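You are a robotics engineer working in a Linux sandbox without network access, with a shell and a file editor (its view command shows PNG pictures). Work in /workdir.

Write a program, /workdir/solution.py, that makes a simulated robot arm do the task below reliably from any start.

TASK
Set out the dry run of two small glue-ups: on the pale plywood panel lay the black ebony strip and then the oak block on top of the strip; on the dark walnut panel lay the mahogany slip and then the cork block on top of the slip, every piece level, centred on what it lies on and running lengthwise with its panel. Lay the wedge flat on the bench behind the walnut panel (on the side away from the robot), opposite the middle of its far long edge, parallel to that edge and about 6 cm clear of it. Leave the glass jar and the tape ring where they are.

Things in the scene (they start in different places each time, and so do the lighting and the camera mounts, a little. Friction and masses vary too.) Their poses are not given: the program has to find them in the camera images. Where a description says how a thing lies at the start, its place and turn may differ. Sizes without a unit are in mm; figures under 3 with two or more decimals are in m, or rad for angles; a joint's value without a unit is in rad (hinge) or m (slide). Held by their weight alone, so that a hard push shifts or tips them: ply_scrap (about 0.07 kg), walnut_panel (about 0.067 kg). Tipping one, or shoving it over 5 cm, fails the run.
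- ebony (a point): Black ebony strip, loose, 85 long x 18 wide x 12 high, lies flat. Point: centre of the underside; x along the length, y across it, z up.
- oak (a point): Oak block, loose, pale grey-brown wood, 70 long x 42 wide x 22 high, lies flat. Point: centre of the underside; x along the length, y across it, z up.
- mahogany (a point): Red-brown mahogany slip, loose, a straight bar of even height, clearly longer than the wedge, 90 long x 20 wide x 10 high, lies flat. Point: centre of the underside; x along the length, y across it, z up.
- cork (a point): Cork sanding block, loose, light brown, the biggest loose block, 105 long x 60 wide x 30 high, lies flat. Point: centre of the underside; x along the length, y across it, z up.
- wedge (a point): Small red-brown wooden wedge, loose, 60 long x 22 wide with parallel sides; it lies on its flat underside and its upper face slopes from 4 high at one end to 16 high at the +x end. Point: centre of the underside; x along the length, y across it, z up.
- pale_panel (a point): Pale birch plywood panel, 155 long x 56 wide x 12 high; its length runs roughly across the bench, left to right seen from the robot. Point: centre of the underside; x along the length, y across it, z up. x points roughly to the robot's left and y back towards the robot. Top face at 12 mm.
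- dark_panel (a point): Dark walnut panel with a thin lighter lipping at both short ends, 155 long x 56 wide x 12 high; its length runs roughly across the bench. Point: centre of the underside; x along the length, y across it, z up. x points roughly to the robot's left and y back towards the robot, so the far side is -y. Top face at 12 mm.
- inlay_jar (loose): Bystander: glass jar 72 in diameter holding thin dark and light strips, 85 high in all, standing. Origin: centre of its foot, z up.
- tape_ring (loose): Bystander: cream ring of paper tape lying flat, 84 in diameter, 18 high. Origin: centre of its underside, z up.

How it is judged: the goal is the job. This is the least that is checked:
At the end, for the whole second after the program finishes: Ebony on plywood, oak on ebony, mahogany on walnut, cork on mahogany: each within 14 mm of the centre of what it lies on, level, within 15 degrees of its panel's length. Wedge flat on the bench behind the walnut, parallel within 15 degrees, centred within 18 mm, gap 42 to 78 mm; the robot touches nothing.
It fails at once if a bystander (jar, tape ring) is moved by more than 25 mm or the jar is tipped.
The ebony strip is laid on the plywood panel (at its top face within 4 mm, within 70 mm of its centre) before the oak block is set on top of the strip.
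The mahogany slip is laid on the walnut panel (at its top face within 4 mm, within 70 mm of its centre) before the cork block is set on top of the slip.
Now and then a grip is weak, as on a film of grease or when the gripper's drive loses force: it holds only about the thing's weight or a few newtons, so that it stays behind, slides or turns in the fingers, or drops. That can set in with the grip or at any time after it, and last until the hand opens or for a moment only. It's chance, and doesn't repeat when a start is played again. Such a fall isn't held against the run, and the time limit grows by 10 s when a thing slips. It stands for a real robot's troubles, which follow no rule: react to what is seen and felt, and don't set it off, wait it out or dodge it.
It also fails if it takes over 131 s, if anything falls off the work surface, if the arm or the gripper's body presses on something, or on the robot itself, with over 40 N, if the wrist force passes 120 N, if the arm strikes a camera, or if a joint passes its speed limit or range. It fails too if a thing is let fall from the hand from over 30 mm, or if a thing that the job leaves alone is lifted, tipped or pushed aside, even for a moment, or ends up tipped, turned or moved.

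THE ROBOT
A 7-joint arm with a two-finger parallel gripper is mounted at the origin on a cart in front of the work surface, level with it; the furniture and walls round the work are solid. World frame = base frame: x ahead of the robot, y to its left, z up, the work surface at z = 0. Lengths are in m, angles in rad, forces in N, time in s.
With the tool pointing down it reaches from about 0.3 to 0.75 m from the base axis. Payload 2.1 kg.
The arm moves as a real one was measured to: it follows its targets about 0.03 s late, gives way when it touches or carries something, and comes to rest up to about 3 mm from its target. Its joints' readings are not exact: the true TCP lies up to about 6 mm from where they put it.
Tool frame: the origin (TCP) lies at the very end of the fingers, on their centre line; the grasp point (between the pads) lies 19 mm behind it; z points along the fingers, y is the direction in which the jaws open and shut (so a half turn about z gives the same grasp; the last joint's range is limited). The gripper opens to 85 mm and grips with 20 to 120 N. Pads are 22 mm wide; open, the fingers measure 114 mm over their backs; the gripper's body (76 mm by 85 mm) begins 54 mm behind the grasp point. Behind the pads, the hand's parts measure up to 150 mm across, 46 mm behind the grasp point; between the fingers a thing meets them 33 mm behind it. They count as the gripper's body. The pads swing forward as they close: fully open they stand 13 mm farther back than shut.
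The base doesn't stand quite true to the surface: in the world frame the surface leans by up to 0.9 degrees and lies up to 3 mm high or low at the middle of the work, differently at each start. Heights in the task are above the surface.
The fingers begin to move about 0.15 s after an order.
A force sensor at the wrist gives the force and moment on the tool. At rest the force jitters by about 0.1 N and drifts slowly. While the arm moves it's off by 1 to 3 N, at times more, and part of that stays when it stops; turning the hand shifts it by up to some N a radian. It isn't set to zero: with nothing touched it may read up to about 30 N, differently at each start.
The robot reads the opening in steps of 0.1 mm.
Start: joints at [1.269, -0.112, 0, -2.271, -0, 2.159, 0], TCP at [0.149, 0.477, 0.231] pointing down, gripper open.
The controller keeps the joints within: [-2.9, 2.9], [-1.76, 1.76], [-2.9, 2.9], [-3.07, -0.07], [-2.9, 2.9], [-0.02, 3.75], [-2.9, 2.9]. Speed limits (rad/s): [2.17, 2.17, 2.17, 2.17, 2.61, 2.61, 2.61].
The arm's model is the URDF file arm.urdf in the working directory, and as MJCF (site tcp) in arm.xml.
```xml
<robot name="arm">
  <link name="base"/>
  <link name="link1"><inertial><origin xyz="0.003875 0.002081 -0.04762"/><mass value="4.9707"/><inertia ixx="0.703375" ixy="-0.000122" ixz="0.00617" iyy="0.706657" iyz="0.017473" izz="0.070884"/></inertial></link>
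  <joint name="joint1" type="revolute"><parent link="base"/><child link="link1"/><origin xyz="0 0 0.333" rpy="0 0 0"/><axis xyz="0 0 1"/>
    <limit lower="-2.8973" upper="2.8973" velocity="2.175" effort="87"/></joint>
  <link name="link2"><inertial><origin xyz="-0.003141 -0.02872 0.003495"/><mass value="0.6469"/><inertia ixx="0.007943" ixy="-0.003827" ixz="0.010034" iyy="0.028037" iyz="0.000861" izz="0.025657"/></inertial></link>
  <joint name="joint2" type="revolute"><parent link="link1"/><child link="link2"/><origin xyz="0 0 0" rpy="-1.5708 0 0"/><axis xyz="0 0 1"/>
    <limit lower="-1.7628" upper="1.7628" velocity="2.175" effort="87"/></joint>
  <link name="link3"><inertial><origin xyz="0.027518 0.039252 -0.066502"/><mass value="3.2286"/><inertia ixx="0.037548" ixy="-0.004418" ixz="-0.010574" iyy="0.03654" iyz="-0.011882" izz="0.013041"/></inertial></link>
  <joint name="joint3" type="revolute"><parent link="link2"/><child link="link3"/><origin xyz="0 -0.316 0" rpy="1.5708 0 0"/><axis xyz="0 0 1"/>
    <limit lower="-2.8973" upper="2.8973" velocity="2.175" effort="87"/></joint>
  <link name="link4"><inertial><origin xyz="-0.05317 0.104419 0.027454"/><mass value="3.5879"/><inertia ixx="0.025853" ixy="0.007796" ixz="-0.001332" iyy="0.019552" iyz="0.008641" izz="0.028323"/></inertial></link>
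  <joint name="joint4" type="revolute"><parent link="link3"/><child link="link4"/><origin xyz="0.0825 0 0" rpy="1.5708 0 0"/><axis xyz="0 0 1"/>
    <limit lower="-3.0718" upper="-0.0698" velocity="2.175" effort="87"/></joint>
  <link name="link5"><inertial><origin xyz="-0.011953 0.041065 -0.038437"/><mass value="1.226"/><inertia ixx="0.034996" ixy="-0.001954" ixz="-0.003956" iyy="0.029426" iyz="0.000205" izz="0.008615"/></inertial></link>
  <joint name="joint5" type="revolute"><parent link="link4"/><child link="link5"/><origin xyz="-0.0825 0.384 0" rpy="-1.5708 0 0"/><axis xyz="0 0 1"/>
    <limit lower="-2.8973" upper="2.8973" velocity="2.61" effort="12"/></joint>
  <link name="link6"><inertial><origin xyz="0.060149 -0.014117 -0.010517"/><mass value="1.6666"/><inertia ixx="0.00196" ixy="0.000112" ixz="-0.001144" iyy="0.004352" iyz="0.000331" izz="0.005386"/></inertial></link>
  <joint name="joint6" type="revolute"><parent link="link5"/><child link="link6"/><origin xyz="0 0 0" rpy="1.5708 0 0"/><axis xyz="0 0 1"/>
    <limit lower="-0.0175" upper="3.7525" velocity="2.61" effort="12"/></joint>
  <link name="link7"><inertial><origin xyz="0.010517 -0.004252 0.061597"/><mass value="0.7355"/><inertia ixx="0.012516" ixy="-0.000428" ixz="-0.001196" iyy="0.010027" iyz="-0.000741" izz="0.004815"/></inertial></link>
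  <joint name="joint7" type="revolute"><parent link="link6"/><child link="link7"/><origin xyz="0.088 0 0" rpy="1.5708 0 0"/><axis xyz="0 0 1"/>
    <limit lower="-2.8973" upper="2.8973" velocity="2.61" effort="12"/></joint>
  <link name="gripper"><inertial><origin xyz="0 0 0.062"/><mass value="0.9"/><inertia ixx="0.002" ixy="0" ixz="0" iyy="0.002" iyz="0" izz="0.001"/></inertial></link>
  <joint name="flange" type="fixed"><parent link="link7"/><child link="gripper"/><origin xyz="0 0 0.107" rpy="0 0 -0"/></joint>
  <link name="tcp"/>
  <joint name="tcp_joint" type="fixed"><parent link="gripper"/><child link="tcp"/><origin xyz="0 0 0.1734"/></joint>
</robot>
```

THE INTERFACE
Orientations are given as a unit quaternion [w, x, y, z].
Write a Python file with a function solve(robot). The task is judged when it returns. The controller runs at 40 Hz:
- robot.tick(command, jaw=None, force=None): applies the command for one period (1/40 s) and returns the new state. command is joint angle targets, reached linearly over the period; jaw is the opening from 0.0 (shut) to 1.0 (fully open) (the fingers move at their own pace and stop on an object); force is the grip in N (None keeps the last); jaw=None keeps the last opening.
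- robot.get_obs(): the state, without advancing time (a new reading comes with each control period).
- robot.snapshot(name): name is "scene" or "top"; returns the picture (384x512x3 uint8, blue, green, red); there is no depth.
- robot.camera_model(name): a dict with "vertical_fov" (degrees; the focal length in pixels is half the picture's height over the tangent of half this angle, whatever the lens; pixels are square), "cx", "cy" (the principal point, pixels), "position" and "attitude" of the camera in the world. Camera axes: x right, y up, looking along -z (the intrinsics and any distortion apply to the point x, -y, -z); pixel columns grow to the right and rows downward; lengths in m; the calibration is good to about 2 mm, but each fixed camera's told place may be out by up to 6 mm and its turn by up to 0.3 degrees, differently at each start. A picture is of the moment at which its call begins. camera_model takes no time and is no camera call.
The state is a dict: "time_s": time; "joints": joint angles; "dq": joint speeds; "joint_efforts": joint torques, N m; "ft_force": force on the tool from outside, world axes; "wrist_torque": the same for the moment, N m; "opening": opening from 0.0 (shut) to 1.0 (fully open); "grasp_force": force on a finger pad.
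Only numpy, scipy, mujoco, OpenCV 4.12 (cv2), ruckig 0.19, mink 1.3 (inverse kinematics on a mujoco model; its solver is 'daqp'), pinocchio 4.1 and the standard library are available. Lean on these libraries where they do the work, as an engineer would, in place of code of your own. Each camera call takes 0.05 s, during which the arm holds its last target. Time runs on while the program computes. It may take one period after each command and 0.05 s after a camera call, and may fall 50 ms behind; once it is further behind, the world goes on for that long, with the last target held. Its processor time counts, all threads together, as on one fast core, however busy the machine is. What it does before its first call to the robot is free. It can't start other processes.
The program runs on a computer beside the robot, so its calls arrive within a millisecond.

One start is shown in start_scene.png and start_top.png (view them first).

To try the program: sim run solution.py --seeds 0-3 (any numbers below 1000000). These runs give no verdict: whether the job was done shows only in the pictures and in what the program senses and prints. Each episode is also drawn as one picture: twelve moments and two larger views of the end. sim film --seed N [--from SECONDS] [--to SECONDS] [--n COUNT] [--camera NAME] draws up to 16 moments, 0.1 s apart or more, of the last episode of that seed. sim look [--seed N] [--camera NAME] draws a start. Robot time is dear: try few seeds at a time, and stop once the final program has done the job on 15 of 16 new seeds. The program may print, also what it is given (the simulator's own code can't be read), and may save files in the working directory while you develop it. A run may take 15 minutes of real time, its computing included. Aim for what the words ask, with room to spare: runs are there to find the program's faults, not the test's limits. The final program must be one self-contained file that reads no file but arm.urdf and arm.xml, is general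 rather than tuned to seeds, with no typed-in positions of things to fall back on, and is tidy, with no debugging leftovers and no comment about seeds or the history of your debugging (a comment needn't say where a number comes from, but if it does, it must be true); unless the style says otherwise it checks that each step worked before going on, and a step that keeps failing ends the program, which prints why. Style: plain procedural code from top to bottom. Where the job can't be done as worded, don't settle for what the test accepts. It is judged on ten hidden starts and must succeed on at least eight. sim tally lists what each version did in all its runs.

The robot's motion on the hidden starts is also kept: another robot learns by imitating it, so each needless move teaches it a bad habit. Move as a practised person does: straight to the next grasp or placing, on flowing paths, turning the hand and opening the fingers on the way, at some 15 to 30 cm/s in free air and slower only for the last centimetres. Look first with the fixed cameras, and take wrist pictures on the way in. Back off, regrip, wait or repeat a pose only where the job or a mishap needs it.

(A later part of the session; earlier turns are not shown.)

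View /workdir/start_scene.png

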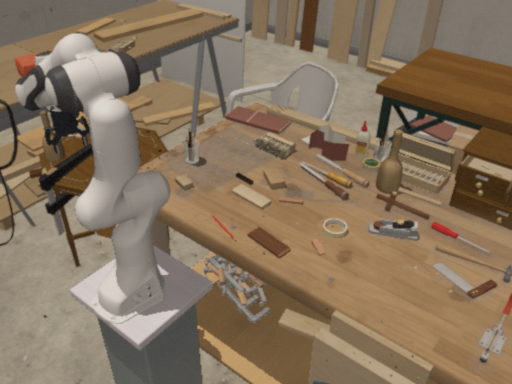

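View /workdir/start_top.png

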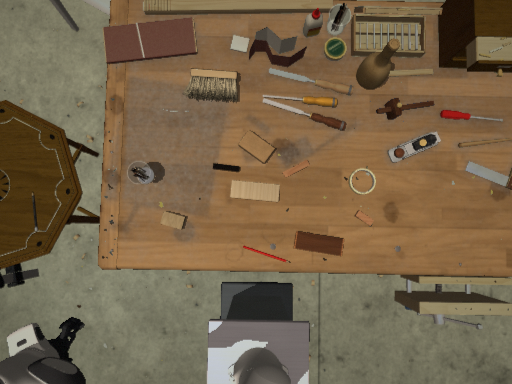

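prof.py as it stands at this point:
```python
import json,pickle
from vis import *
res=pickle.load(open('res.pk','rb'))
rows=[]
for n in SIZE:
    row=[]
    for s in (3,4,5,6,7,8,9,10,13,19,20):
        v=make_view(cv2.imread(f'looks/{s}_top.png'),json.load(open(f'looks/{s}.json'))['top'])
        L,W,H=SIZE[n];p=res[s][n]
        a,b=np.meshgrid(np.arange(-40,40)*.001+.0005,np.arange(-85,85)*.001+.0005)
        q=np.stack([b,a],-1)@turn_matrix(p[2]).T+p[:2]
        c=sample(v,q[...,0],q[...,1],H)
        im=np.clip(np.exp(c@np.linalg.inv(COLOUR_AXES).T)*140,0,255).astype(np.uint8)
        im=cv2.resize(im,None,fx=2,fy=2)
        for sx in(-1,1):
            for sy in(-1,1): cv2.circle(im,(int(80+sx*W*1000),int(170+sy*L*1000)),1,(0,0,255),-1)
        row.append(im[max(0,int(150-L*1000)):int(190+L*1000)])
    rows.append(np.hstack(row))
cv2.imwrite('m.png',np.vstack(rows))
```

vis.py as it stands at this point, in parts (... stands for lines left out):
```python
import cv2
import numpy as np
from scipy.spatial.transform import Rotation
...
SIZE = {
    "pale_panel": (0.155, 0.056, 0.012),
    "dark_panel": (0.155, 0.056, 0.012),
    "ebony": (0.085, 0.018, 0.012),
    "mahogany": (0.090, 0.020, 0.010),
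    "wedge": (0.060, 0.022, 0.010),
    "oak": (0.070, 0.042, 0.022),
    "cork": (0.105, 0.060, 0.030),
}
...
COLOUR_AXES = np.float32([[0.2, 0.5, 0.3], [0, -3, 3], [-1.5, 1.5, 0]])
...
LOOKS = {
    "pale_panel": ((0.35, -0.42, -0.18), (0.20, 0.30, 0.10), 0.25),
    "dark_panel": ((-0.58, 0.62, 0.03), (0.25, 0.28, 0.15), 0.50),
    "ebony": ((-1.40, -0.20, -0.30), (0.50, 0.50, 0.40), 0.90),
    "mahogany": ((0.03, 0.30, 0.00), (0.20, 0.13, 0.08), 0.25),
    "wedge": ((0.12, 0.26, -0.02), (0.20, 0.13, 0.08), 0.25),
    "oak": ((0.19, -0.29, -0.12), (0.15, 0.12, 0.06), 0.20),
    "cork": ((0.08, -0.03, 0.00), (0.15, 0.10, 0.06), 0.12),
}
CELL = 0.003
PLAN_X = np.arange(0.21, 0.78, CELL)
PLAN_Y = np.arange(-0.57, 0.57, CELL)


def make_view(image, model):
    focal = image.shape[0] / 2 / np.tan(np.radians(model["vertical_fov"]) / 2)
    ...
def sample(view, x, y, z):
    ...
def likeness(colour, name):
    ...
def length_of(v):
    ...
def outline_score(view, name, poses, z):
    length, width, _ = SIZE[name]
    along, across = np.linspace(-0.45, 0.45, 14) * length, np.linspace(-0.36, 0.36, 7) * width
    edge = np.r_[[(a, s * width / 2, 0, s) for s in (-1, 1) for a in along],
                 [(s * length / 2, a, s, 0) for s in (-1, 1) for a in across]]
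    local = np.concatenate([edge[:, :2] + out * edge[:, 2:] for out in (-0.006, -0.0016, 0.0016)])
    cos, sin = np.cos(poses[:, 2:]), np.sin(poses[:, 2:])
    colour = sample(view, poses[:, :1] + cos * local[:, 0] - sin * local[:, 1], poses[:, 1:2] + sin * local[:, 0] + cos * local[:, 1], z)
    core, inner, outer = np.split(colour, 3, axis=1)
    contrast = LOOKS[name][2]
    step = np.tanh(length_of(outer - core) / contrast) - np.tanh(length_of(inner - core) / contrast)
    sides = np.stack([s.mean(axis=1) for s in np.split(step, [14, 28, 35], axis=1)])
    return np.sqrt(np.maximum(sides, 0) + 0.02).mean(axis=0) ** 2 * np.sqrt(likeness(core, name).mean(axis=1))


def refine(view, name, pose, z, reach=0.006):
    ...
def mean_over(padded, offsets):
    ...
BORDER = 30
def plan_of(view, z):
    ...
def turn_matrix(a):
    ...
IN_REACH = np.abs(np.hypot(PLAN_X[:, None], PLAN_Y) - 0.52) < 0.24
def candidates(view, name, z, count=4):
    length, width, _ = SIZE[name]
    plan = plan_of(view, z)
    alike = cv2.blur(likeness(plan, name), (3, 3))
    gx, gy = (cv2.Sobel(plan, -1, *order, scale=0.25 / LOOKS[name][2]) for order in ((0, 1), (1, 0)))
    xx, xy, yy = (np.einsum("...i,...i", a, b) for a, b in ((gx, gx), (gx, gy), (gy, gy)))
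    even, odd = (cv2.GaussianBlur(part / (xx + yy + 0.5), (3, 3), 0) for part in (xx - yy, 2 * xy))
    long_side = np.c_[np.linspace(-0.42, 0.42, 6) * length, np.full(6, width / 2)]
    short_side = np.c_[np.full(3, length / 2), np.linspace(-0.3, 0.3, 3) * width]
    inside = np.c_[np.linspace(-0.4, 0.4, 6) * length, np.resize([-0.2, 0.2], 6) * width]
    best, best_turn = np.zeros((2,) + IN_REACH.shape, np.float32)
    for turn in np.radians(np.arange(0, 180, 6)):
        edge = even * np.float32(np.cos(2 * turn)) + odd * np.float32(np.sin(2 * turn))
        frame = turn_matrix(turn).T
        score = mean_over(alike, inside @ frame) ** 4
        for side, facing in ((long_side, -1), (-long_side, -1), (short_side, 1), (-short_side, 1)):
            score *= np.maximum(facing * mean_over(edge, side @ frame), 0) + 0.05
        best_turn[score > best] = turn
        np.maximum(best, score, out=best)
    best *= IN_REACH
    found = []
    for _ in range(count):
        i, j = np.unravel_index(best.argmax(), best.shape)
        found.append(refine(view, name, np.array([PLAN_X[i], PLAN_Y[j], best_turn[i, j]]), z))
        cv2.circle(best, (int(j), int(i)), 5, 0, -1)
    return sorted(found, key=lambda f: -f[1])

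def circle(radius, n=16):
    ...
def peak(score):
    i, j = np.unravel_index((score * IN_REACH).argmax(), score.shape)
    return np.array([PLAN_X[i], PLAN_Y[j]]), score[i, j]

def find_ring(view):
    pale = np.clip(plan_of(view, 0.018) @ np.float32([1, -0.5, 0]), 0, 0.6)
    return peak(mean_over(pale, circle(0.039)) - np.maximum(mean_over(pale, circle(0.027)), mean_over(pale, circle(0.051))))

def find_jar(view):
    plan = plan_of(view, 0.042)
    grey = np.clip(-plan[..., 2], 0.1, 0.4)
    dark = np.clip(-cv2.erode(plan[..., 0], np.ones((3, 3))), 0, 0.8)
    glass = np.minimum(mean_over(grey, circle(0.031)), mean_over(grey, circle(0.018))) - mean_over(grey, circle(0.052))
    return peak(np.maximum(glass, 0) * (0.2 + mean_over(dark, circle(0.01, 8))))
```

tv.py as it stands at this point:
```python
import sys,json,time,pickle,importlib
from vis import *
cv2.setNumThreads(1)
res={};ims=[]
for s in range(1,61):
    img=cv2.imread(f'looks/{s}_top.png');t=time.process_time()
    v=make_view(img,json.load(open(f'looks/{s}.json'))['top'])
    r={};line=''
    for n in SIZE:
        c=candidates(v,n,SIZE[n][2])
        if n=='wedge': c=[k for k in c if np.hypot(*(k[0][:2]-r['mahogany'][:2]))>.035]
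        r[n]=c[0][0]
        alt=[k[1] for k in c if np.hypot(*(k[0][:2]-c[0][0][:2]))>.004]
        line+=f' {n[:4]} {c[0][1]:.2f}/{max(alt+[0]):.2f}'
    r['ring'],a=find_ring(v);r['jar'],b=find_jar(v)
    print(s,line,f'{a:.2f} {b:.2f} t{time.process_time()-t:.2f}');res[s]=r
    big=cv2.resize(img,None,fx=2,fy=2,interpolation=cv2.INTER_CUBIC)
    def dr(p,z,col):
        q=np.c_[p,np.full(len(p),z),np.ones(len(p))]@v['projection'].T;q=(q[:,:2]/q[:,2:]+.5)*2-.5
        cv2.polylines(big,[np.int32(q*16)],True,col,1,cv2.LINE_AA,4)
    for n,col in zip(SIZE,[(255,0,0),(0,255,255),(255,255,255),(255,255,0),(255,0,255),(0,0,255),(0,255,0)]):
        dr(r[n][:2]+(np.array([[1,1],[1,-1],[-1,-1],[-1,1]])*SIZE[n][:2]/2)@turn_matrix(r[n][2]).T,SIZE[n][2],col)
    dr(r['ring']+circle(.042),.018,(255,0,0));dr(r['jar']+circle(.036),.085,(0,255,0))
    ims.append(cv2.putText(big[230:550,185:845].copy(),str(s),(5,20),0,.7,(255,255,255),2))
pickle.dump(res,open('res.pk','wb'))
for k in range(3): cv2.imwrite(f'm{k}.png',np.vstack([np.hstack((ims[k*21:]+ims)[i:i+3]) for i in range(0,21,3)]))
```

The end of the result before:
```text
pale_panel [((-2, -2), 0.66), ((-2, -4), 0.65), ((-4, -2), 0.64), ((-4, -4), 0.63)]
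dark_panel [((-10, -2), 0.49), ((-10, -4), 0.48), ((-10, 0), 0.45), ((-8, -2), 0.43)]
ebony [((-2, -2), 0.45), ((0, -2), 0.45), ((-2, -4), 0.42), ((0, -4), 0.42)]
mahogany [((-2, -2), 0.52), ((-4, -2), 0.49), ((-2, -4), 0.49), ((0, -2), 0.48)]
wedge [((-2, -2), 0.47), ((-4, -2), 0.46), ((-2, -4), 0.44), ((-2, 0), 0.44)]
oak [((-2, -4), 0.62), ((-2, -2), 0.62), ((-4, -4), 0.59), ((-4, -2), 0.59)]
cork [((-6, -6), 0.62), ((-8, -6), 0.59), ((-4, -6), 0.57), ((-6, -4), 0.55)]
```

```bash
cd /workdir; python3 - <<'E'
s=open('vis.py').read()
s=s.replace('''CELL = 0.003''','''# The evenly coloured part of each top face, inside its bevels and lipping.
FACE = {name: (size[0] - 0.002, size[1] - 0.002) for name, size in SIZE.items()}
FACE.update(dark_panel=(0.145, 0.054), cork=(0.099, 0.054))
CELL = 0.003''')
s=s.replace("length, width, _ = SIZE[name]","length, width = FACE[name]")
s=s.replace('''    return np.sqrt(np.maximum(sides, 0) + 0.02).mean(axis=0) ** 2 * np.sqrt(likeness(core, name).mean(axis=1))''',
'''    uneven = np.tanh(length_of(core - core.mean(axis=1, keepdims=True)) / contrast).mean(axis=1)
    return np.sqrt(np.maximum(sides, 0) + 0.02).mean(axis=0) ** 2 * np.sqrt(likeness(core, name).mean(axis=1) * (1 - uneven))''')
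s=s.replace('''    long_side = np''','''    alike /= 1 + cv2.blur(xx + yy, (3, 3)) * (width > 0.03)
    long_side = np''')
s=s[:s.index('def find_jar')]+'''def find_jar(view):
    plan = plan_of(view, 0.042)
    grey = np.clip(-plan[..., 2], 0.1, 0.4)
    dark = np.clip(-cv2.erode(plan[..., 0], np.ones((3, 3))), 0, 0.8)
    glass = np.minimum(mean_over(grey, circle(0.031)), mean_over(grey, circle(0.018))) - 0.6 * mean_over(grey, circle(0.052)) - 0.1
    return peak(np.maximum(glass, 0) * (0.2 + mean_over(dark, circle(0.01, 8))))
'''
open('vis.py','w').write(s)
t=open('tv.py').read()
t=t.replace(">.004]",">.015]").replace("print(s,line","print(s,np.round(r['jar'],2),line")
open('tv.py','w').write(t)
E
python3 tv.py; python3 prof.py
```

View /workdir/m1.png

```text
1 [0.57 0.43]  pale 0.65/0.14 dark 0.48/0.13 ebon 0.48/0.19 maho 0.46/0.21 wedg 0.47/0.17 oak 0.60/0.14 cork 0.57/0.19 0.55 0.14 t0.47
2 [0.53 0.48]  pale 0.60/0.17 dark 0.50/0.18 ebon 0.50/0.21 maho 0.47/0.16 wedg 0.42/0.00 oak 0.58/0.13 cork 0.59/0.24 0.58 0.10 t0.36
3 [0.57 0.35]  pale 0.62/0.15 dark 0.46/0.12 ebon 0.44/0.20 maho 0.45/0.18 wedg 0.40/0.12 oak 0.57/0.15 cork 0.63/0.18 0.56 0.13 t0.36
4 [0.62 0.4 ]  pale 0.61/0.16 dark 0.50/0.13 ebon 0.44/0.23 maho 0.49/0.14 wedg 0.34/0.00 oak 0.52/0.16 cork 0.56/0.21 0.52 0.13 t0.34
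5 [0.57 0.4 ]  pale 0.55/0.12 dark 0.51/0.12 ebon 0.44/0.25 maho 0.37/0.13 wedg 0.28/0.00 oak 0.60/0.12 cork 0.54/0.27 0.57 0.15 t0.37
6 [0.6  0.38]  pale 0.62/0.18 dark 0.42/0.00 ebon 0.39/0.22 maho 0.47/0.18 wedg 0.48/0.00 oak 0.62/0.16 cork 0.64/0.22 0.52 0.11 t0.36
7 [0.57 0.4 ]  pale 0.64/0.15 dark 0.49/0.14 ebon 0.45/0.23 maho 0.50/0.17 wedg 0.46/0.00 oak 0.61/0.13 cork 0.56/0.24 0.52 0.15 t0.36
8 [0.59 0.43]  pale 0.56/0.15 dark 0.51/0.11 ebon 0.46/0.24 maho 0.42/0.13 wedg 0.27/0.10 oak 0.57/0.19 cork 0.59/0.20 0.57 0.12 t0.35
9 [0.59 0.37]  pale 0.62/0.16 dark 0.47/0.00 ebon 0.48/0.23 maho 0.47/0.11 wedg 0.58/0.00 oak 0.58/0.12 cork 0.57/0.18 0.55 0.12 t0.35
10 [0.6 0.4]  pale 0.62/0.14 dark 0.47/0.00 ebon 0.35/0.18 maho 0.44/0.14 wedg 0.49/0.00 oak 0.59/0.15 cork 0.58/0.25 0.55 0.13 t0.36
11 [0.59 0.39]  pale 0.62/0.18 dark 0.49/0.00 ebon 0.45/0.16 maho 0.55/0.16 wedg 0.49/0.00 oak 0.52/0.16 cork 0.53/0.25 0.56 0.13 t0.36
12 [0.59 0.43]  pale 0.63/0.13 dark 0.51/0.15 ebon 0.47/0.23 maho 0.44/0.16 wedg 0.38/0.00 oak 0.54/0.15 cork 0.56/0.25 0.55 0.12 t0.37
13 [0.59 0.41]  pale 0.65/0.14 dark 0.42/0.13 ebon 0.35/0.20 maho 0.44/0.17 wedg 0.50/0.00 oak 0.54/0.14 cork 0.58/0.18 0.56 0.12 t0.35
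14 [0.57 0.44]  pale 0.66/0.16 dark 0.47/0.00 ebon 0.50/0.16 maho 0.62/0.16 wedg 0.48/0.00 oak 0.65/0.15 cork 0.60/0.23 0.58 0.15 t0.35
15 [0.63 0.36]  pale 0.57/0.18 dark 0.51/0.16 ebon 0.35/0.20 maho 0.46/0.12 wedg 0.22/0.00 oak 0.58/0.18 cork 0.66/0.27 0.54 0.11 t0.36
16 [0.62 0.39]  pale 0.59/0.17 dark 0.49/0.16 ebon 0.41/0.23 maho 0.50/0.15 wedg 0.40/0.00 oak 0.57/0.15 cork 0.63/0.20 0.54 0.13 t0.34
17 [0.62 0.39]  pale 0.62/0.14 dark 0.42/0.00 ebon 0.36/0.23 maho 0.46/0.17 wedg 0.58/0.00 oak 0.61/0.15 cork 0.56/0.24 0.52 0.12 t0.35
18 [0.57 0.44]  pale 0.64/0.15 dark 0.50/0.15 ebon 0.46/0.14 maho 0.42/0.18 wedg 0.59/0.00 oak 0.57/0.17 cork 0.49/0.16 0.56 0.12 t0.36
19 [0.59 0.36]  pale 0.64/0.14 dark 0.49/0.14 ebon 0.40/0.22 maho 0.47/0.16 wedg 0.39/0.18 oak 0.55/0.15 cork 0.61/0.20 0.55 0.12 t0.35
20 [0.6  0.38]  pale 0.59/0.15 dark 0.42/0.00 ebon 0.41/0.10 maho 0.40/0.17 wedg 0.61/0.00 oak 0.55/0.15 cork 0.43/0.16 0.53 0.13 t0.35
21 [0.6  0.36]  pale 0.59/0.18 dark 0.45/0.00 ebon 0.35/0.24 maho 0.50/0.15 wedg 0.61/0.00 oak 0.57/0.16 cork 0.61/0.20 0.53 0.11 t0.38
22 [0.28 0.05]  pale 0.60/0.15 dark 0.45/0.00 ebon 0.45/0.22 maho 0.50/0.15 wedg 0.33/0.00 oak 0.59/0.16 cork 0.62/0.17 0.57 0.12 t0.36
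23 [0.58 0.37]  pale 0.52/0.05 dark 0.47/0.22 ebon 0.43/0.19 maho 0.46/0.16 wedg 0.42/0.00 oak 0.48/0.13 cork 0.51/0.26 0.57 0.13 t0.35
24 [0.27 0.08]  pale 0.56/0.13 dark 0.46/0.00 ebon 0.33/0.25 maho 0.48/0.11 wedg 0.27/0.00 oak 0.54/0.16 cork 0.60/0.26 0.53 0.11 t0.34
25 [0.62 0.38]  pale 0.59/0.14 dark 0.34/0.10 ebon 0.31/0.17 maho 0.50/0.17 wedg 0.54/0.00 oak 0.58/0.11 cork 0.59/0.19 0.57 0.11 t0.36
26 [0.59 0.35]  pale 0.65/0.21 dark 0.47/0.16 ebon 0.42/0.15 maho 0.45/0.17 wedg 0.56/0.00 oak 0.59/0.18 cork 0.64/0.21 0.52 0.12 t0.34
27 [0.6 0.4]  pale 0.63/0.13 dark 0.50/0.12 ebon 0.41/0.22 maho 0.44/0.16 wedg 0.41/0.00 oak 0.58/0.16 cork 0.54/0.22 0.56 0.15 t0.36
28 [0.64 0.4 ]  pale 0.63/0.20 dark 0.51/0.14 ebon 0.50/0.22 maho 0.54/0.16 wedg 0.41/0.00 oak 0.60/0.13 cork 0.62/0.16 0.55 0.14 t0.34
29 [0.59 0.39]  pale 0.66/0.15 dark 0.49/0.00 ebon 0.49/0.21 maho 0.45/0.18 wedg 0.54/0.00 oak 0.58/0.15 cork 0.62/0.21 0.56 0.13 t0.34
30 [0.62 0.39]  pale 0.63/0.20 dark 0.48/0.00 ebon 0.39/0.20 maho 0.50/0.18 wedg 0.55/0.00 oak 0.58/0.19 cork 0.58/0.22 0.55 0.11 t0.34
31 [0.61 0.37]  pale 0.64/0.14 dark 0.50/0.00 ebon 0.44/0.24 maho 0.48/0.15 wedg 0.45/0.00 oak 0.51/0.14 cork 0.58/0.23 0.54 0.12 t0.34
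32 [0.61 0.38]  pale 0.57/0.14 dark 0.50/0.00 ebon 0.41/0.26 maho 0.48/0.13 wedg 0.21/0.00 oak 0.51/0.15 cork 0.58/0.23 0.53 0.12 t0.34
33 [0.57 0.41]  pale 0.61/0.14 dark 0.51/0.00 ebon 0.43/0.23 maho 0.54/0.15 wedg 0.37/0.00 oak 0.58/0.09 cork 0.64/0.25 0.56 0.14 t0.35
34 [0.62 0.38]  pale 0.59/0.19 dark 0.49/0.00 ebon 0.30/0.20 maho 0.46/0.18 wedg 0.45/0.00 oak 0.58/0.12 cork 0.57/0.24 0.54 0.11 t0.34
35 [0.5  0.32]  pale 0.62/0.15 dark 0.46/0.00 ebon 0.29/0.19 maho 0.46/0.18 wedg 0.44/0.00 oak 0.58/0.20 cork 0.55/0.17 0.57 0.12 t0.34
36 [0.62 0.4 ]  pale 0.59/0.20 dark 0.48/0.12 ebon 0.37/0.23 maho 0.49/0.15 wedg 0.43/0.00 oak 0.62/0.17 cork 0.63/0.21 0.53 0.14 t0.34
37 [0.6  0.36]  pale 0.62/0.15 dark 0.48/0.00 ebon 0.42/0.20 maho 0.43/0.16 wedg 0.54/0.00 oak 0.61/0.11 cork 0.65/0.23 0.53 0.12 t0.35
38 [0.55 0.4 ]  pale 0.63/0.18 dark 0.48/0.00 ebon 0.42/0.21 maho 0.48/0.17 wedg 0.46/0.00 oak 0.64/0.16 cork 0.66/0.22 0.58 0.13 t0.35
39 [0.6  0.37]  pale 0.60/0.16 dark 0.45/0.12 ebon 0.44/0.21 maho 0.52/0.18 wedg 0.50/0.00 oak 0.52/0.13 cork 0.66/0.23 0.54 0.12 t0.36
40 [0.61 0.37]  pale 0.64/0.16 dark 0.45/0.13 ebon 0.39/0.23 maho 0.48/0.16 wedg 0.47/0.00 oak 0.59/0.17 cork 0.63/0.22 0.53 0.11 t0.34
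41 [0.62 0.4 ]  pale 0.63/0.15 dark 0.46/0.00 ebon 0.43/0.20 maho 0.51/0.16 wedg 0.40/0.00 oak 0.59/0.18 cork 0.48/0.19 0.52 0.13 t0.33
42 [0.64 0.41]  pale 0.66/0.19 dark 0.50/0.00 ebon 0.31/0.23 maho 0.47/0.17 wedg 0.50/0.00 oak 0.58/0.17 cork 0.62/0.20 0.55 0.14 t0.34
43 [0.61 0.38]  pale 0.61/0.17 dark 0.45/0.12 ebon 0.41/0.23 maho 0.57/0.13 wedg 0.49/0.00 oak 0.64/0.12 cork 0.60/0.24 0.55 0.13 t0.34
44 [0.6  0.39]  pale 0.65/0.19 dark 0.50/0.00 ebon 0.42/0.23 maho 0.47/0.14 wedg 0.42/0.00 oak 0.53/0.15 cork 0.55/0.18 0.58 0.13 t0.34
45 [0.49 0.43]  pale 0.61/0.17 dark 0.48/0.00 ebon 0.38/0.21 maho 0.45/0.18 wedg 0.47/0.00 oak 0.55/0.08 cork 0.53/0.30 0.56 0.11 t0.35
46 [0.59 0.39]  pale 0.63/0.17 dark 0.42/0.13 ebon 0.43/0.18 maho 0.54/0.17 wedg 0.45/0.00 oak 0.55/0.16 cork 0.53/0.21 0.52 0.15 t0.34
47 [0.62 0.4 ]  pale 0.63/0.19 dark 0.48/0.13 ebon 0.46/0.13 maho 0.47/0.17 wedg 0.41/0.00 oak 0.55/0.14 cork 0.61/0.22 0.53 0.13 t0.35
48 [0.6  0.38]  pale 0.61/0.17 dark 0.48/0.13 ebon 0.40/0.23 maho 0.49/0.17 wedg 0.47/0.00 oak 0.58/0.15 cork 0.51/0.27 0.51 0.12 t0.34
49 [0.62 0.37]  pale 0.68/0.15 dark 0.49/0.14 ebon 0.35/0.22 maho 0.50/0.15 wedg 0.51/0.00 oak 0.55/0.17 cork 0.60/0.21 0.56 0.11 t0.34
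50 [0.6  0.39]  pale 0.61/0.18 dark 0.46/0.00 ebon 0.49/0.19 maho 0.37/0.16 wedg 0.58/0.00 oak 0.59/0.17 cork 0.60/0.20 0.55 0.12 t0.34
51 [0.59 0.35]  pale 0.56/0.15 dark 0.46/0.00 ebon 0.43/0.23 maho 0.45/0.13 wedg 0.30/0.00 oak 0.61/0.12 cork 0.58/0.23 0.55 0.13 t0.35
52 [0.61 0.39]  pale 0.64/0.22 dark 0.47/0.20 ebon 0.44/0.13 maho 0.46/0.19 wedg 0.41/0.00 oak 0.60/0.15 cork 0.63/0.19 0.56 0.12 t0.34
53 [0.62 0.39]  pale 0.65/0.14 dark 0.51/0.15 ebon 0.44/0.17 maho 0.56/0.15 wedg 0.41/0.00 oak 0.60/0.18 cork 0.60/0.17 0.55 0.12 t0.35
54 [0.57 0.37]  pale 0.59/0.16 dark 0.43/0.13 ebon 0.34/0.23 maho 0.45/0.18 wedg 0.55/0.16 oak 0.62/0.00 cork 0.61/0.15 0.55 0.11 t0.34
55 [0.61 0.38]  pale 0.64/0.14 dark 0.50/0.00 ebon 0.42/0.24 maho 0.53/0.17 wedg 0.54/0.13 oak 0.61/0.10 cork 0.61/0.24 0.51 0.12 t0.34
56 [0.54 0.32]  pale 0.60/0.15 dark 0.51/0.00 ebon 0.36/0.21 maho 0.47/0.17 wedg 0.51/0.00 oak 0.52/0.15 cork 0.59/0.16 0.58 0.12 t0.34
57 [0.53 0.43]  pale 0.63/0.16 dark 0.47/0.00 ebon 0.42/0.23 maho 0.52/0.17 wedg 0.53/0.00 oak 0.59/0.11 cork 0.54/0.23 0.58 0.12 t0.35
58 [0.53 0.33]  pale 0.66/0.19 dark 0.41/0.00 ebon 0.33/0.18 maho 0.49/0.16 wedg 0.41/0.00 oak 0.64/0.16 cork 0.53/0.24 0.56 0.12 t0.34
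59 [0.56 0.46]  pale 0.64/0.15 dark 0.45/0.13 ebon 0.46/0.21 maho 0.42/0.13 wedg 0.53/0.00 oak 0.53/0.15 cork 0.61/0.22 0.56 0.15 t0.36
60 [0.6  0.37]  pale 0.66/0.17 dark 0.51/0.15 ebon 0.32/0.20 maho 0.47/0.19 wedg 0.57/0.00 oak 0.64/0.12 cork 0.59/0.17 0.56 0.11 t0.34
```

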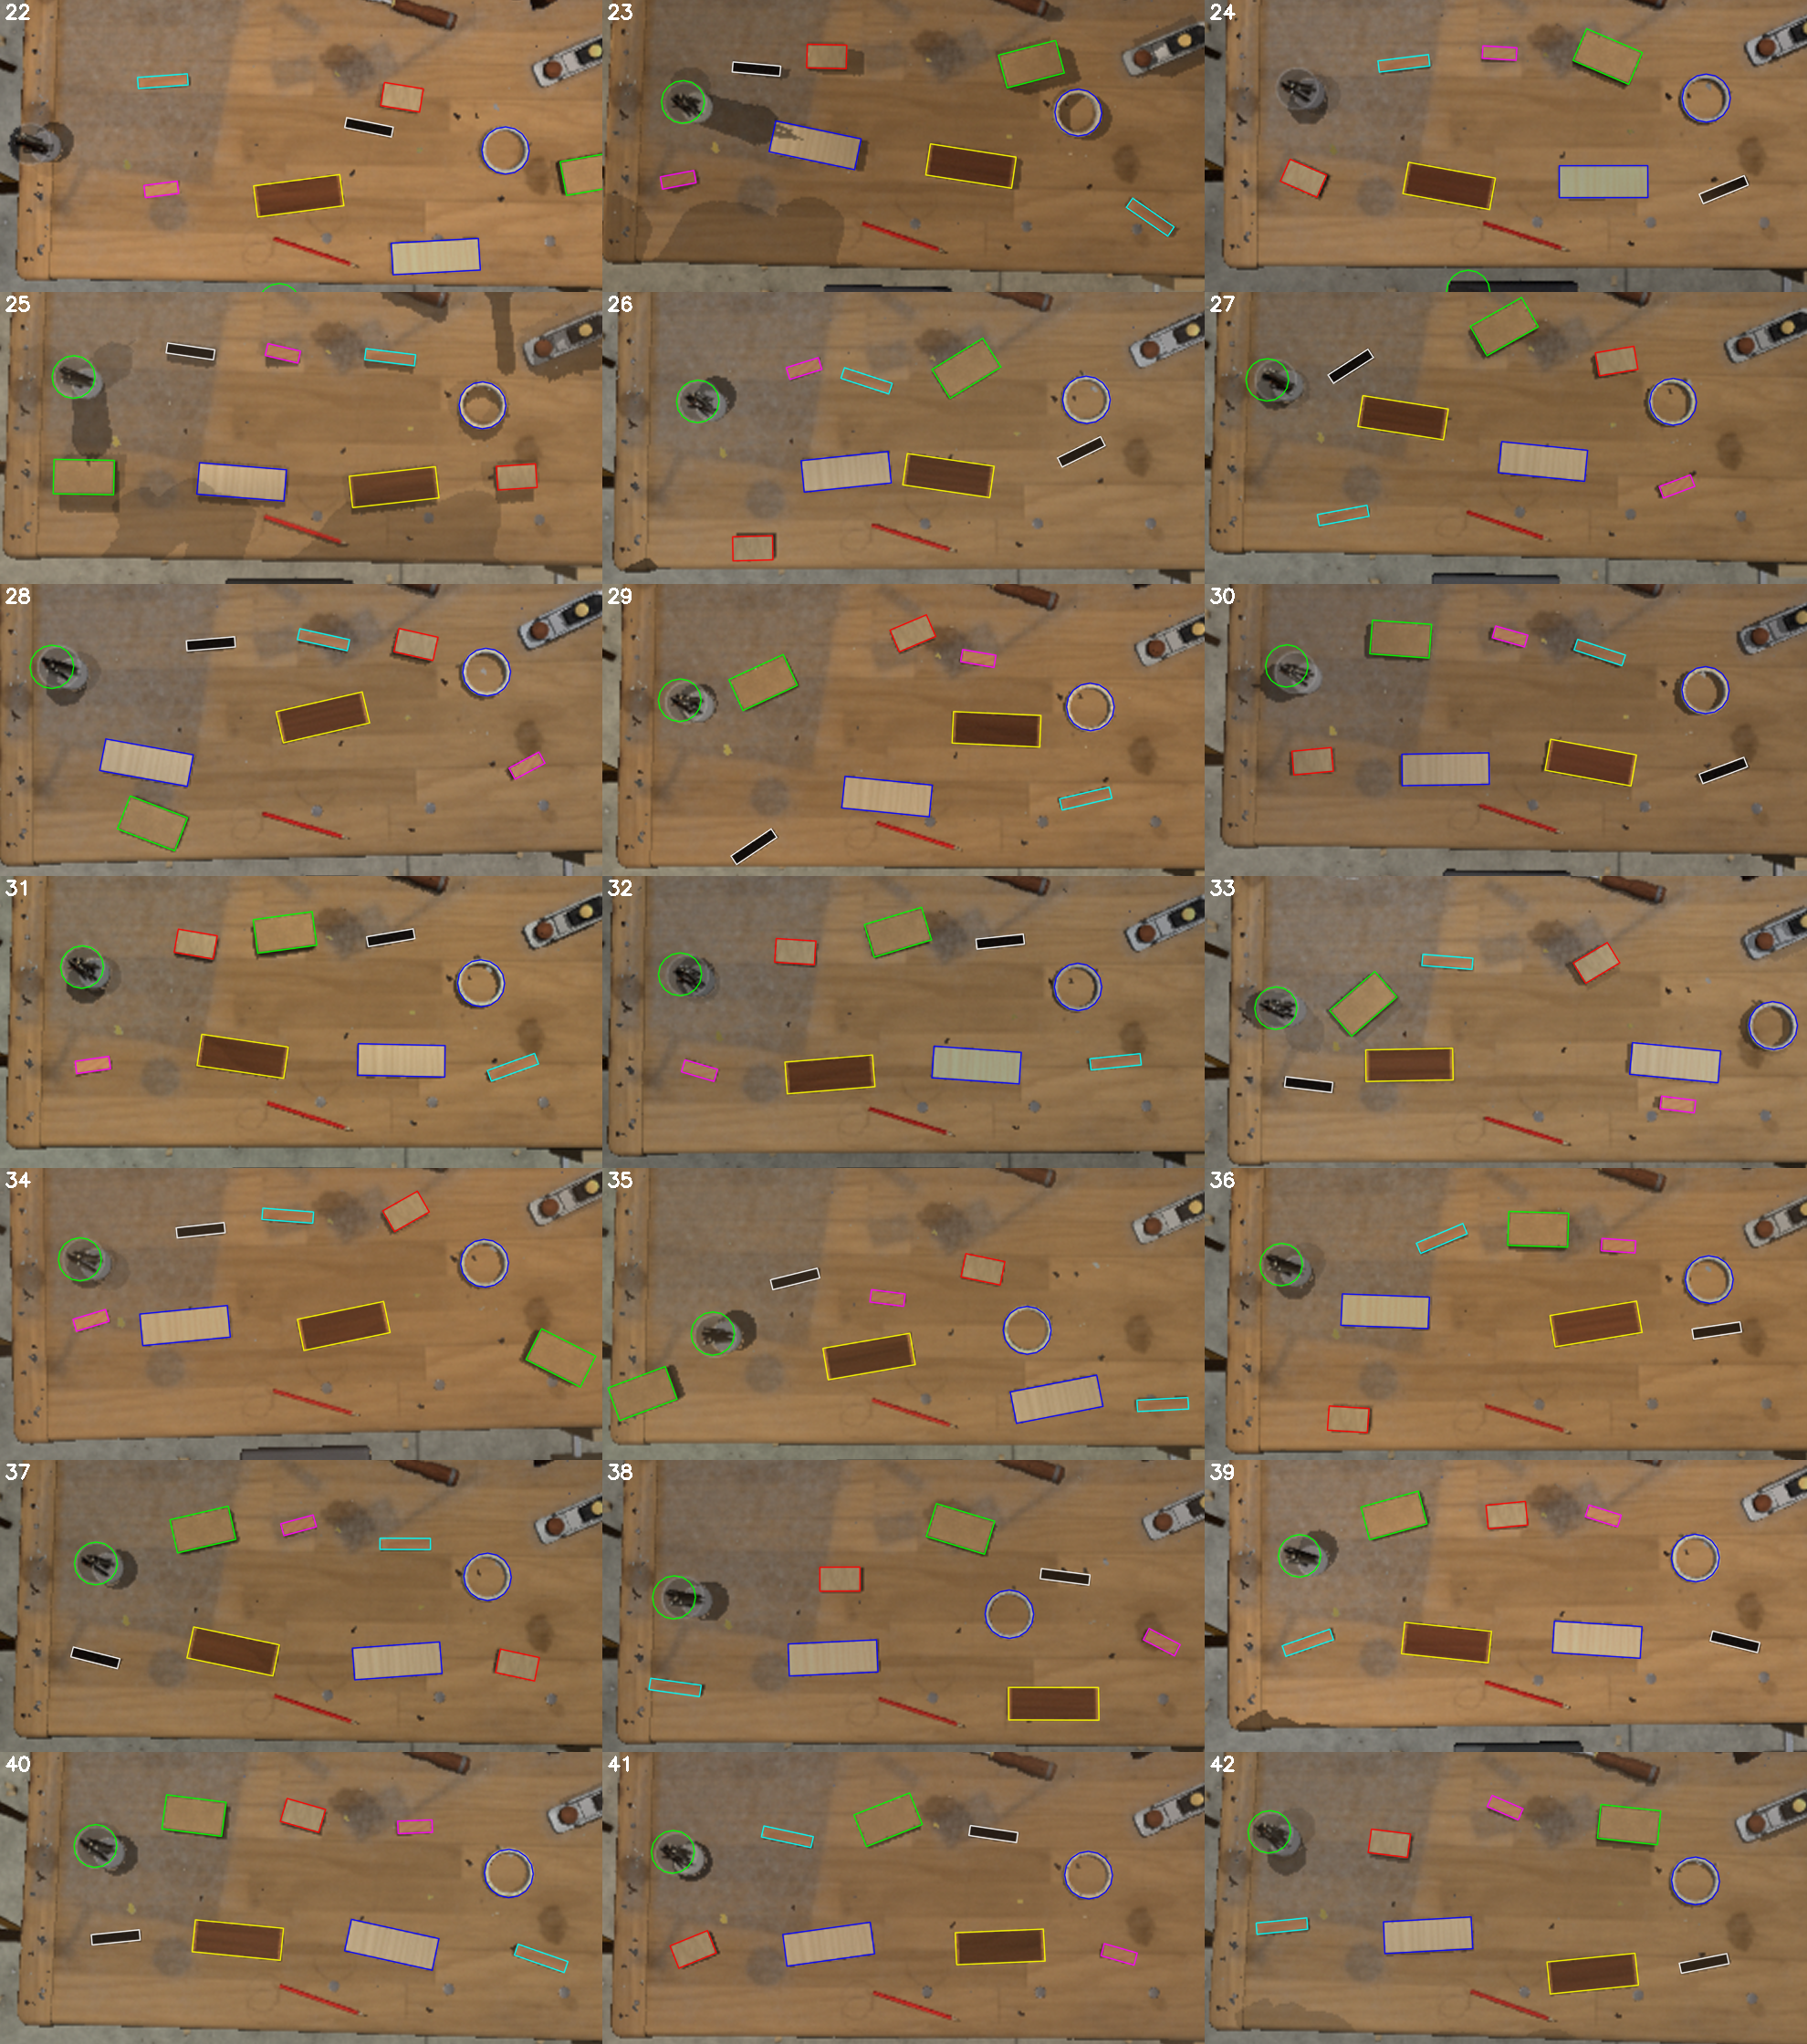

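```bash
cd /workdir; cat > solution.py <<'E'
"""Set out two dry glue-ups and a wedge.

The overhead camera finds the pieces by outline and colour. Heights come from touch. Each piece is
checked in a later picture, which also tells how far the camera's frame is off the arm's.

A place on the bench is (x, y, turn) in the camera's frame.
A hand pose is (x, y, z, yaw, pitch, roll) in the arm's frame; all angles zero is straight down.
"""
from itertools import permutations, product
from types import SimpleNamespace

import cv2
import mink
import mujoco
import numpy as np
import ruckig
from scipy.spatial.transform import Rotation

# ------------------------------------------------------------------------------------ the job

# Length, width and height; the wedge's height is that at its middle.
SIZE = {
    "pale_panel": (0.155, 0.056, 0.012),
    "dark_panel": (0.155, 0.056, 0.012),
    "ebony": (0.085, 0.018, 0.012),
    "mahogany": (0.090, 0.020, 0.010),
    "wedge": (0.060, 0.022, 0.010),
    "oak": (0.070, 0.042, 0.022),
    "cork": (0.105, 0.060, 0.030),
}
LIES_ON = {"ebony": "pale_panel", "oak": "ebony", "mahogany": "dark_panel", "cork": "mahogany", "wedge": None}
PANEL_OF = {"ebony": "pale_panel", "oak": "pale_panel", "mahogany": "dark_panel", "cork": "dark_panel",
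            "wedge": "dark_panel"}
WEDGE_GAP = 0.060
JAR_RADIUS, JAR_HEIGHT, JAR_STRIPS_HEIGHT = 0.036, 0.085, 0.150
RING_RADIUS, RING_HEIGHT = 0.042, 0.018
MAX_TRIES = 5

# ------------------------------------------------------------------------------------ the robot

PERIOD = 1 / 40
FULL_OPENING = 0.085
GRIP_FORCE = 40
CRUISE, CREEP, ACCELERATION, JERK = 0.28, 0.03, 0.9, 9.0
TURN_RADIUS = 0.18  # metres of path that one radian of hand turn counts for
TOUCH_FORCE, BUMP_FORCE = 4.0, 12.0
WRIST_LIMIT = 2.75

MODEL = mujoco.MjModel.from_xml_path("arm.xml")
SENSED = mujoco.MjData(MODEL)
IK = mink.Configuration(MODEL)
IK_HAND = mink.FrameTask("tcp", "site", position_cost=1.0, orientation_cost=0.3)
IK_ELBOW = mink.PostureTask(MODEL, cost=[0, 0, 0.3, 0, 0, 0, 0])
IK_ELBOW.set_target(np.zeros(7))
IK_LIMITS = [mink.ConfigurationLimit(MODEL)]

# ------------------------------------------------------------------------------------ the pictures

# Log BGR -> brightness, red against green, green against blue. Shadows mainly change the first.
COLOUR_AXES = np.float32([[0.2, 0.5, 0.3], [0, -3, 3], [-1.5, 1.5, 0]])
# Colour relative to the bench, its spread, and the contrast that counts as a full edge.
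LOOKS = {
    "pale_panel": ((0.35, -0.42, -0.18), (0.20, 0.30, 0.10), 0.25),
    "dark_panel": ((-0.58, 0.62, 0.03), (0.25, 0.28, 0.15), 0.50),
    "ebony": ((-1.00, -0.20, -0.28), (0.22, 0.40, 0.35), 0.90),
    "mahogany": ((0.03, 0.28, 0.00), (0.20, 0.14, 0.08), 0.22),
    "wedge": ((0.12, 0.22, -0.02), (0.20, 0.15, 0.08), 0.19),
    "oak": ((0.19, -0.29, -0.12), (0.15, 0.12, 0.06), 0.20),
    "cork": ((0.08, -0.03, 0.00), (0.15, 0.10, 0.06), 0.12),
}
# The evenly coloured part of each top face, inside its bevels and lipping.
FACE = {name: (size[0] - 0.002, size[1] - 0.002) for name, size in SIZE.items()}
FACE.update(dark_panel=(0.145, 0.054), cork=(0.099, 0.054), ebony=(0.086, 0.019))
SURE_SCORE, LEAST_SCORE = 0.33, 0.17

CELL, BORDER = 0.003, 30
PLAN_X, PLAN_Y = np.arange(0.21, 0.78, CELL), np.arange(-0.57, 0.57, CELL)
IN_REACH = np.abs(np.hypot(PLAN_X[:, None], PLAN_Y) - 0.52) < 0.24


def turn_matrix(angle):
    return np.array([[np.cos(angle), -np.sin(angle)], [np.sin(angle), np.cos(angle)]])


def half_turn_wrap(angle):
    return (angle + np.pi / 2) % np.pi - np.pi / 2


def circle(radius, count=16):
    angles = np.arange(count) * 2 * np.pi / count
    return radius * np.c_[np.cos(angles), np.sin(angles)]


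def dot(a, b):
    return np.einsum("...i,...i", a, b)


def make_view(image, camera):
    """A picture as colours relative to the bench, with its projection."""
    focal = image.shape[0] / 2 / np.tan(np.radians(camera["vertical_fov"]) / 2)
    lens = np.array([[focal, 0, camera["cx"]], [0, focal, camera["cy"]], [0, 0, 1]])
    turn = np.diag([1, -1, -1]) @ Rotation.from_quat(np.roll(camera["attitude"], -1)).as_matrix().T
    view = SimpleNamespace(projection=lens @ np.c_[turn, -turn @ camera["position"]],
                           colour=cv2.transform(np.log(image + np.float32(8)), COLOUR_AXES))
    bench = sample(view, *np.meshgrid(np.linspace(0.3, 0.65, 40), np.linspace(-0.4, 0.4, 80)), 0.0)
    view.colour -= np.median(bench[bench[..., 2] > 0.3], axis=0)  # the warm pixels: not the arm
    view.colour[..., 0] = np.maximum(view.colour[..., 0], -1)
    return view


def sample(view, x, y, z):
    u, v, w = (p[0] * x + p[1] * y + (p[2] * z + p[3]) for p in view.projection)
    return cv2.remap(view.colour, np.float32(u / w), np.float32(v / w), cv2.INTER_LINEAR,
                     borderMode=cv2.BORDER_REPLICATE)


def plan_of(view, z):
    """The picture squared up on the level z, with a border."""
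    x, y = (axis[0] + CELL * np.arange(-BORDER, len(axis) + BORDER) for axis in (PLAN_X, PLAN_Y))
    return sample(view, *np.meshgrid(x, y, indexing="ij"), z)


def mean_over(plan, offsets):
    """For every cell of the plan, its mean over the given offsets from that cell."""
    total = np.zeros(IN_REACH.shape, np.float32)
    for i, j in np.round(offsets / CELL).astype(int) + BORDER:
        total += plan[i:i + len(PLAN_X), j:j + len(PLAN_Y)]
    return total / len(offsets)


def likeness(colour, name):
    mean, spread, _ = LOOKS[name]
    off = (colour - np.float32(mean)) / np.float32(spread)
    return 1 / (1 + 0.5 * dot(off, off))


def outline_score(view, name, face, places, z):
    """How well each place shows an even face of the right colour that ends at all four sides."""
    length, width = face
    edge = np.r_[[(a * length, side * width / 2, 0, side) for side in (-1, 1) for a in np.linspace(-0.45, 0.45, 14)],
                 [(side * length / 2, a * width, side, 0) for side in (-1, 1) for a in np.linspace(-0.36, 0.36, 7)]]
    u, v = np.concatenate([edge[:, :2] + out * edge[:, 2:] for out in (-0.006, -0.0016, 0.0016)]).T
    x, y, turn = places.T[:, :, None]
    colour = sample(view, x + np.cos(turn) * u - np.sin(turn) * v, y + np.sin(turn) * u + np.cos(turn) * v, z)
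    core, inner, outer = np.split(colour, 3, axis=1)
    outer, inner, uneven = (np.tanh(np.sqrt(dot(c - core, c - core)) / LOOKS[name][2])
                            for c in (outer, inner, core.mean(axis=1, keepdims=True)))
    sides = np.stack([side.mean(axis=1) for side in np.split(outer - inner, [14, 28, 35], axis=1)])
    edges = np.sqrt(np.maximum(sides, 0) + 0.02).mean(axis=0) ** 2
    return edges * np.sqrt(likeness(core, name).mean(axis=1) * (1 - uneven.mean(axis=1)))


def refine(view, name, face, place, z):
    """The best fitting place within some 10 mm of the given one, and its score."""
    grid = np.array(list(product(np.linspace(-1, 1, 7), repeat=3))) * [1, 1, 1.5 / face[0]]
    for span in (0.0075, 0.003, 0.001):
        places = place + span * grid
        scores = outline_score(view, name, face, places, z)
        place = places[scores.argmax()]
    return place, scores.max()


def search(view, name, face, z, allowed):
    """The best fitting place among the allowed cells of the plan, and its score."""
    length, width = face
    plan = plan_of(view, z)
    gx, gy = (cv2.Sobel(plan, -1, *order, scale=0.25 / LOOKS[name][2]) for order in ((0, 1), (1, 0)))
    xx, xy, yy = dot(gx, gx), dot(gx, gy), dot(gy, gy)
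    even, odd = (cv2.GaussianBlur(part / (xx + yy + 0.5), (3, 3), 0) for part in (xx - yy, 2 * xy))
    alike = cv2.blur(likeness(plan, name), (3, 3))
    if width > 0.03:
        alike /= 1 + cv2.blur(xx + yy, (3, 3))
    long_side = np.c_[np.linspace(-0.42, 0.42, 6) * length, np.full(6, width / 2)]
    short_side = np.c_[np.full(3, length / 2), np.linspace(-0.3, 0.3, 3) * width]
    inside = np.c_[np.linspace(-0.4, 0.4, 6) * length, np.resize([-0.2, 0.2], 6) * width]
    best, best_turn = np.zeros((2,) + IN_REACH.shape, np.float32)
    for turn in np.radians(np.arange(0, 180, 6)):
        edge = even * np.float32(np.cos(2 * turn)) + odd * np.float32(np.sin(2 * turn))
        frame = turn_matrix(turn).T
        score = np.square(np.square(mean_over(alike, inside @ frame)))
        for side, facing in ((long_side, -1), (-long_side, -1), (short_side, 1), (-short_side, 1)):
            score *= np.maximum(facing * mean_over(edge, side @ frame), 0) + 0.05
        best_turn[score > best] = turn
        np.maximum(best, score, out=best)
    best *= allowed
    fits = []
    for _ in range(4):
        i, j = np.unravel_index(best.argmax(), best.shape)
        fits.append(refine(view, name, face, np.array([PLAN_X[i], PLAN_Y[j], best_turn[i, j]]), z))
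        cv2.circle(best, (int(j), int(i)), 5, 0, -1)
    return max(fits, key=lambda fit: fit[1])


def cells_near(xy, radius):
    return np.hypot(PLAN_X[:, None] - xy[0], PLAN_Y - xy[1]) < radius


def peak(score):
    i, j = np.unravel_index((score * IN_REACH).argmax(), score.shape)
    return np.array([PLAN_X[i], PLAN_Y[j]])


def find_ring(view):
    cream = np.clip(plan_of(view, RING_HEIGHT) @ np.float32([1, -0.5, 0]), 0, 0.6)
    inside, tape, outside = (mean_over(cream, circle(RING_RADIUS + out)) for out in (-0.015, -0.003, 0.009))
    return peak(tape - np.maximum(inside, outside))


def find_jar(view):
    """The jar shows as a grey disc with dark strips in its middle."""
    plan = plan_of(view, 0.6 * JAR_HEIGHT)
    grey, dark = np.clip(-plan[..., 2], 0.1, 0.4), np.clip(-plan[..., 0], 0, 0.8)
    middle, wall, outside = (mean_over(grey, circle(radius)) for radius in (0.018, 0.031, 0.052))
    strips = mean_over(cv2.dilate(dark, np.ones((3, 3))), circle(0.01)) - mean_over(dark, circle(0.031))
    return peak(np.maximum(np.minimum(middle, wall) - 0.6 * outside - 0.1, 0) * np.maximum(strips + 0.1, 0))


def find_everything(view):
    """Place and state of each piece and panel."""
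    things = {}
    for name, size in SIZE.items():
        allowed = IN_REACH.copy()
        for other in things.values():
            allowed &= ~cells_near(other.place, 0.035)
        place, score = search(view, name, FACE[name], size[2], allowed)
        if score < LEAST_SCORE:
            raise RuntimeError(f"cannot find the {name}")
        things[name] = SimpleNamespace(place=place, size=size, base=0.0, seen=True, laid=None, tries=0, score=score)
    return things
E
cat > tv.py <<'E'
import sys,json,time,pickle,glob
from solution import *
cv2.setNumThreads(1)
old=pickle.load(open('res.pk','rb'))
res={};ims=[];sc=[]
for s in range(1,len(glob.glob('looks/*.json'))+1):
    img=cv2.imread(f'looks/{s}_top.png');t=time.process_time()
    v=make_view(img,json.load(open(f'looks/{s}.json'))['top'])
    th=find_everything(v)
    r={n:th[n].place for n in th};r['ring']=find_ring(v);r['jar']=find_jar(v);res[s]=r
    sc.append([refine(v,n,FACE[n],r[n],SIZE[n][2])[1] for n in SIZE])
    for n in r:
        if s in old and np.hypot(*(r[n][:2]-old[s][n][:2]))>(.003 if n!='jar' else .012): print(s,n,r[n],old[s][n])
    big=cv2.resize(img,None,fx=4,fy=4,interpolation=cv2.INTER_CUBIC)
    def dr(p,z,col):
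        q=np.c_[p,np.full(len(p),z),np.ones(len(p))]@v.projection.T;q=(q[:,:2]/q[:,2:]+.5)*4-.5
        cv2.polylines(big,[np.int32(q*16)],True,col,1,cv2.LINE_AA,4);return q.mean(0).astype(int)
    c=dr(r['jar']+circle(.036),.085,(0,255,0));dr(r['jar']+circle(.036),0,(0,255,255))
    ims.append(big[c[1]-80:c[1]+80,c[0]-80:c[0]+100])
pickle.dump(res,open('res2.pk','wb'))
print(np.min(sc,0).round(2),np.median(sc,0).round(2),time.process_time()-t)
cv2.imwrite('m.png',np.vstack([np.hstack(ims[i:i+10]) for i in range(0,len(ims)//10*10,10)]))
E
python3 tv.py; cp solution.py part1.py
```

View /workdir/m.png

```text
18 jar [0.57  0.447] [0.57  0.435]
22 jar [0.276 0.111] [0.276 0.048]
24 jar [ 0.276 -0.093] [0.273 0.084]
48 jar [0.6   0.369] [0.6   0.381]
52 jar [0.6   0.369] [0.606 0.387]
55 jar [0.615 0.384] [0.606 0.375]
[0.52 0.34 0.31 0.37 0.24 0.48 0.43] [0.62 0.48 0.38 0.48 0.47 0.57 0.58] 0.4787371909999969
```

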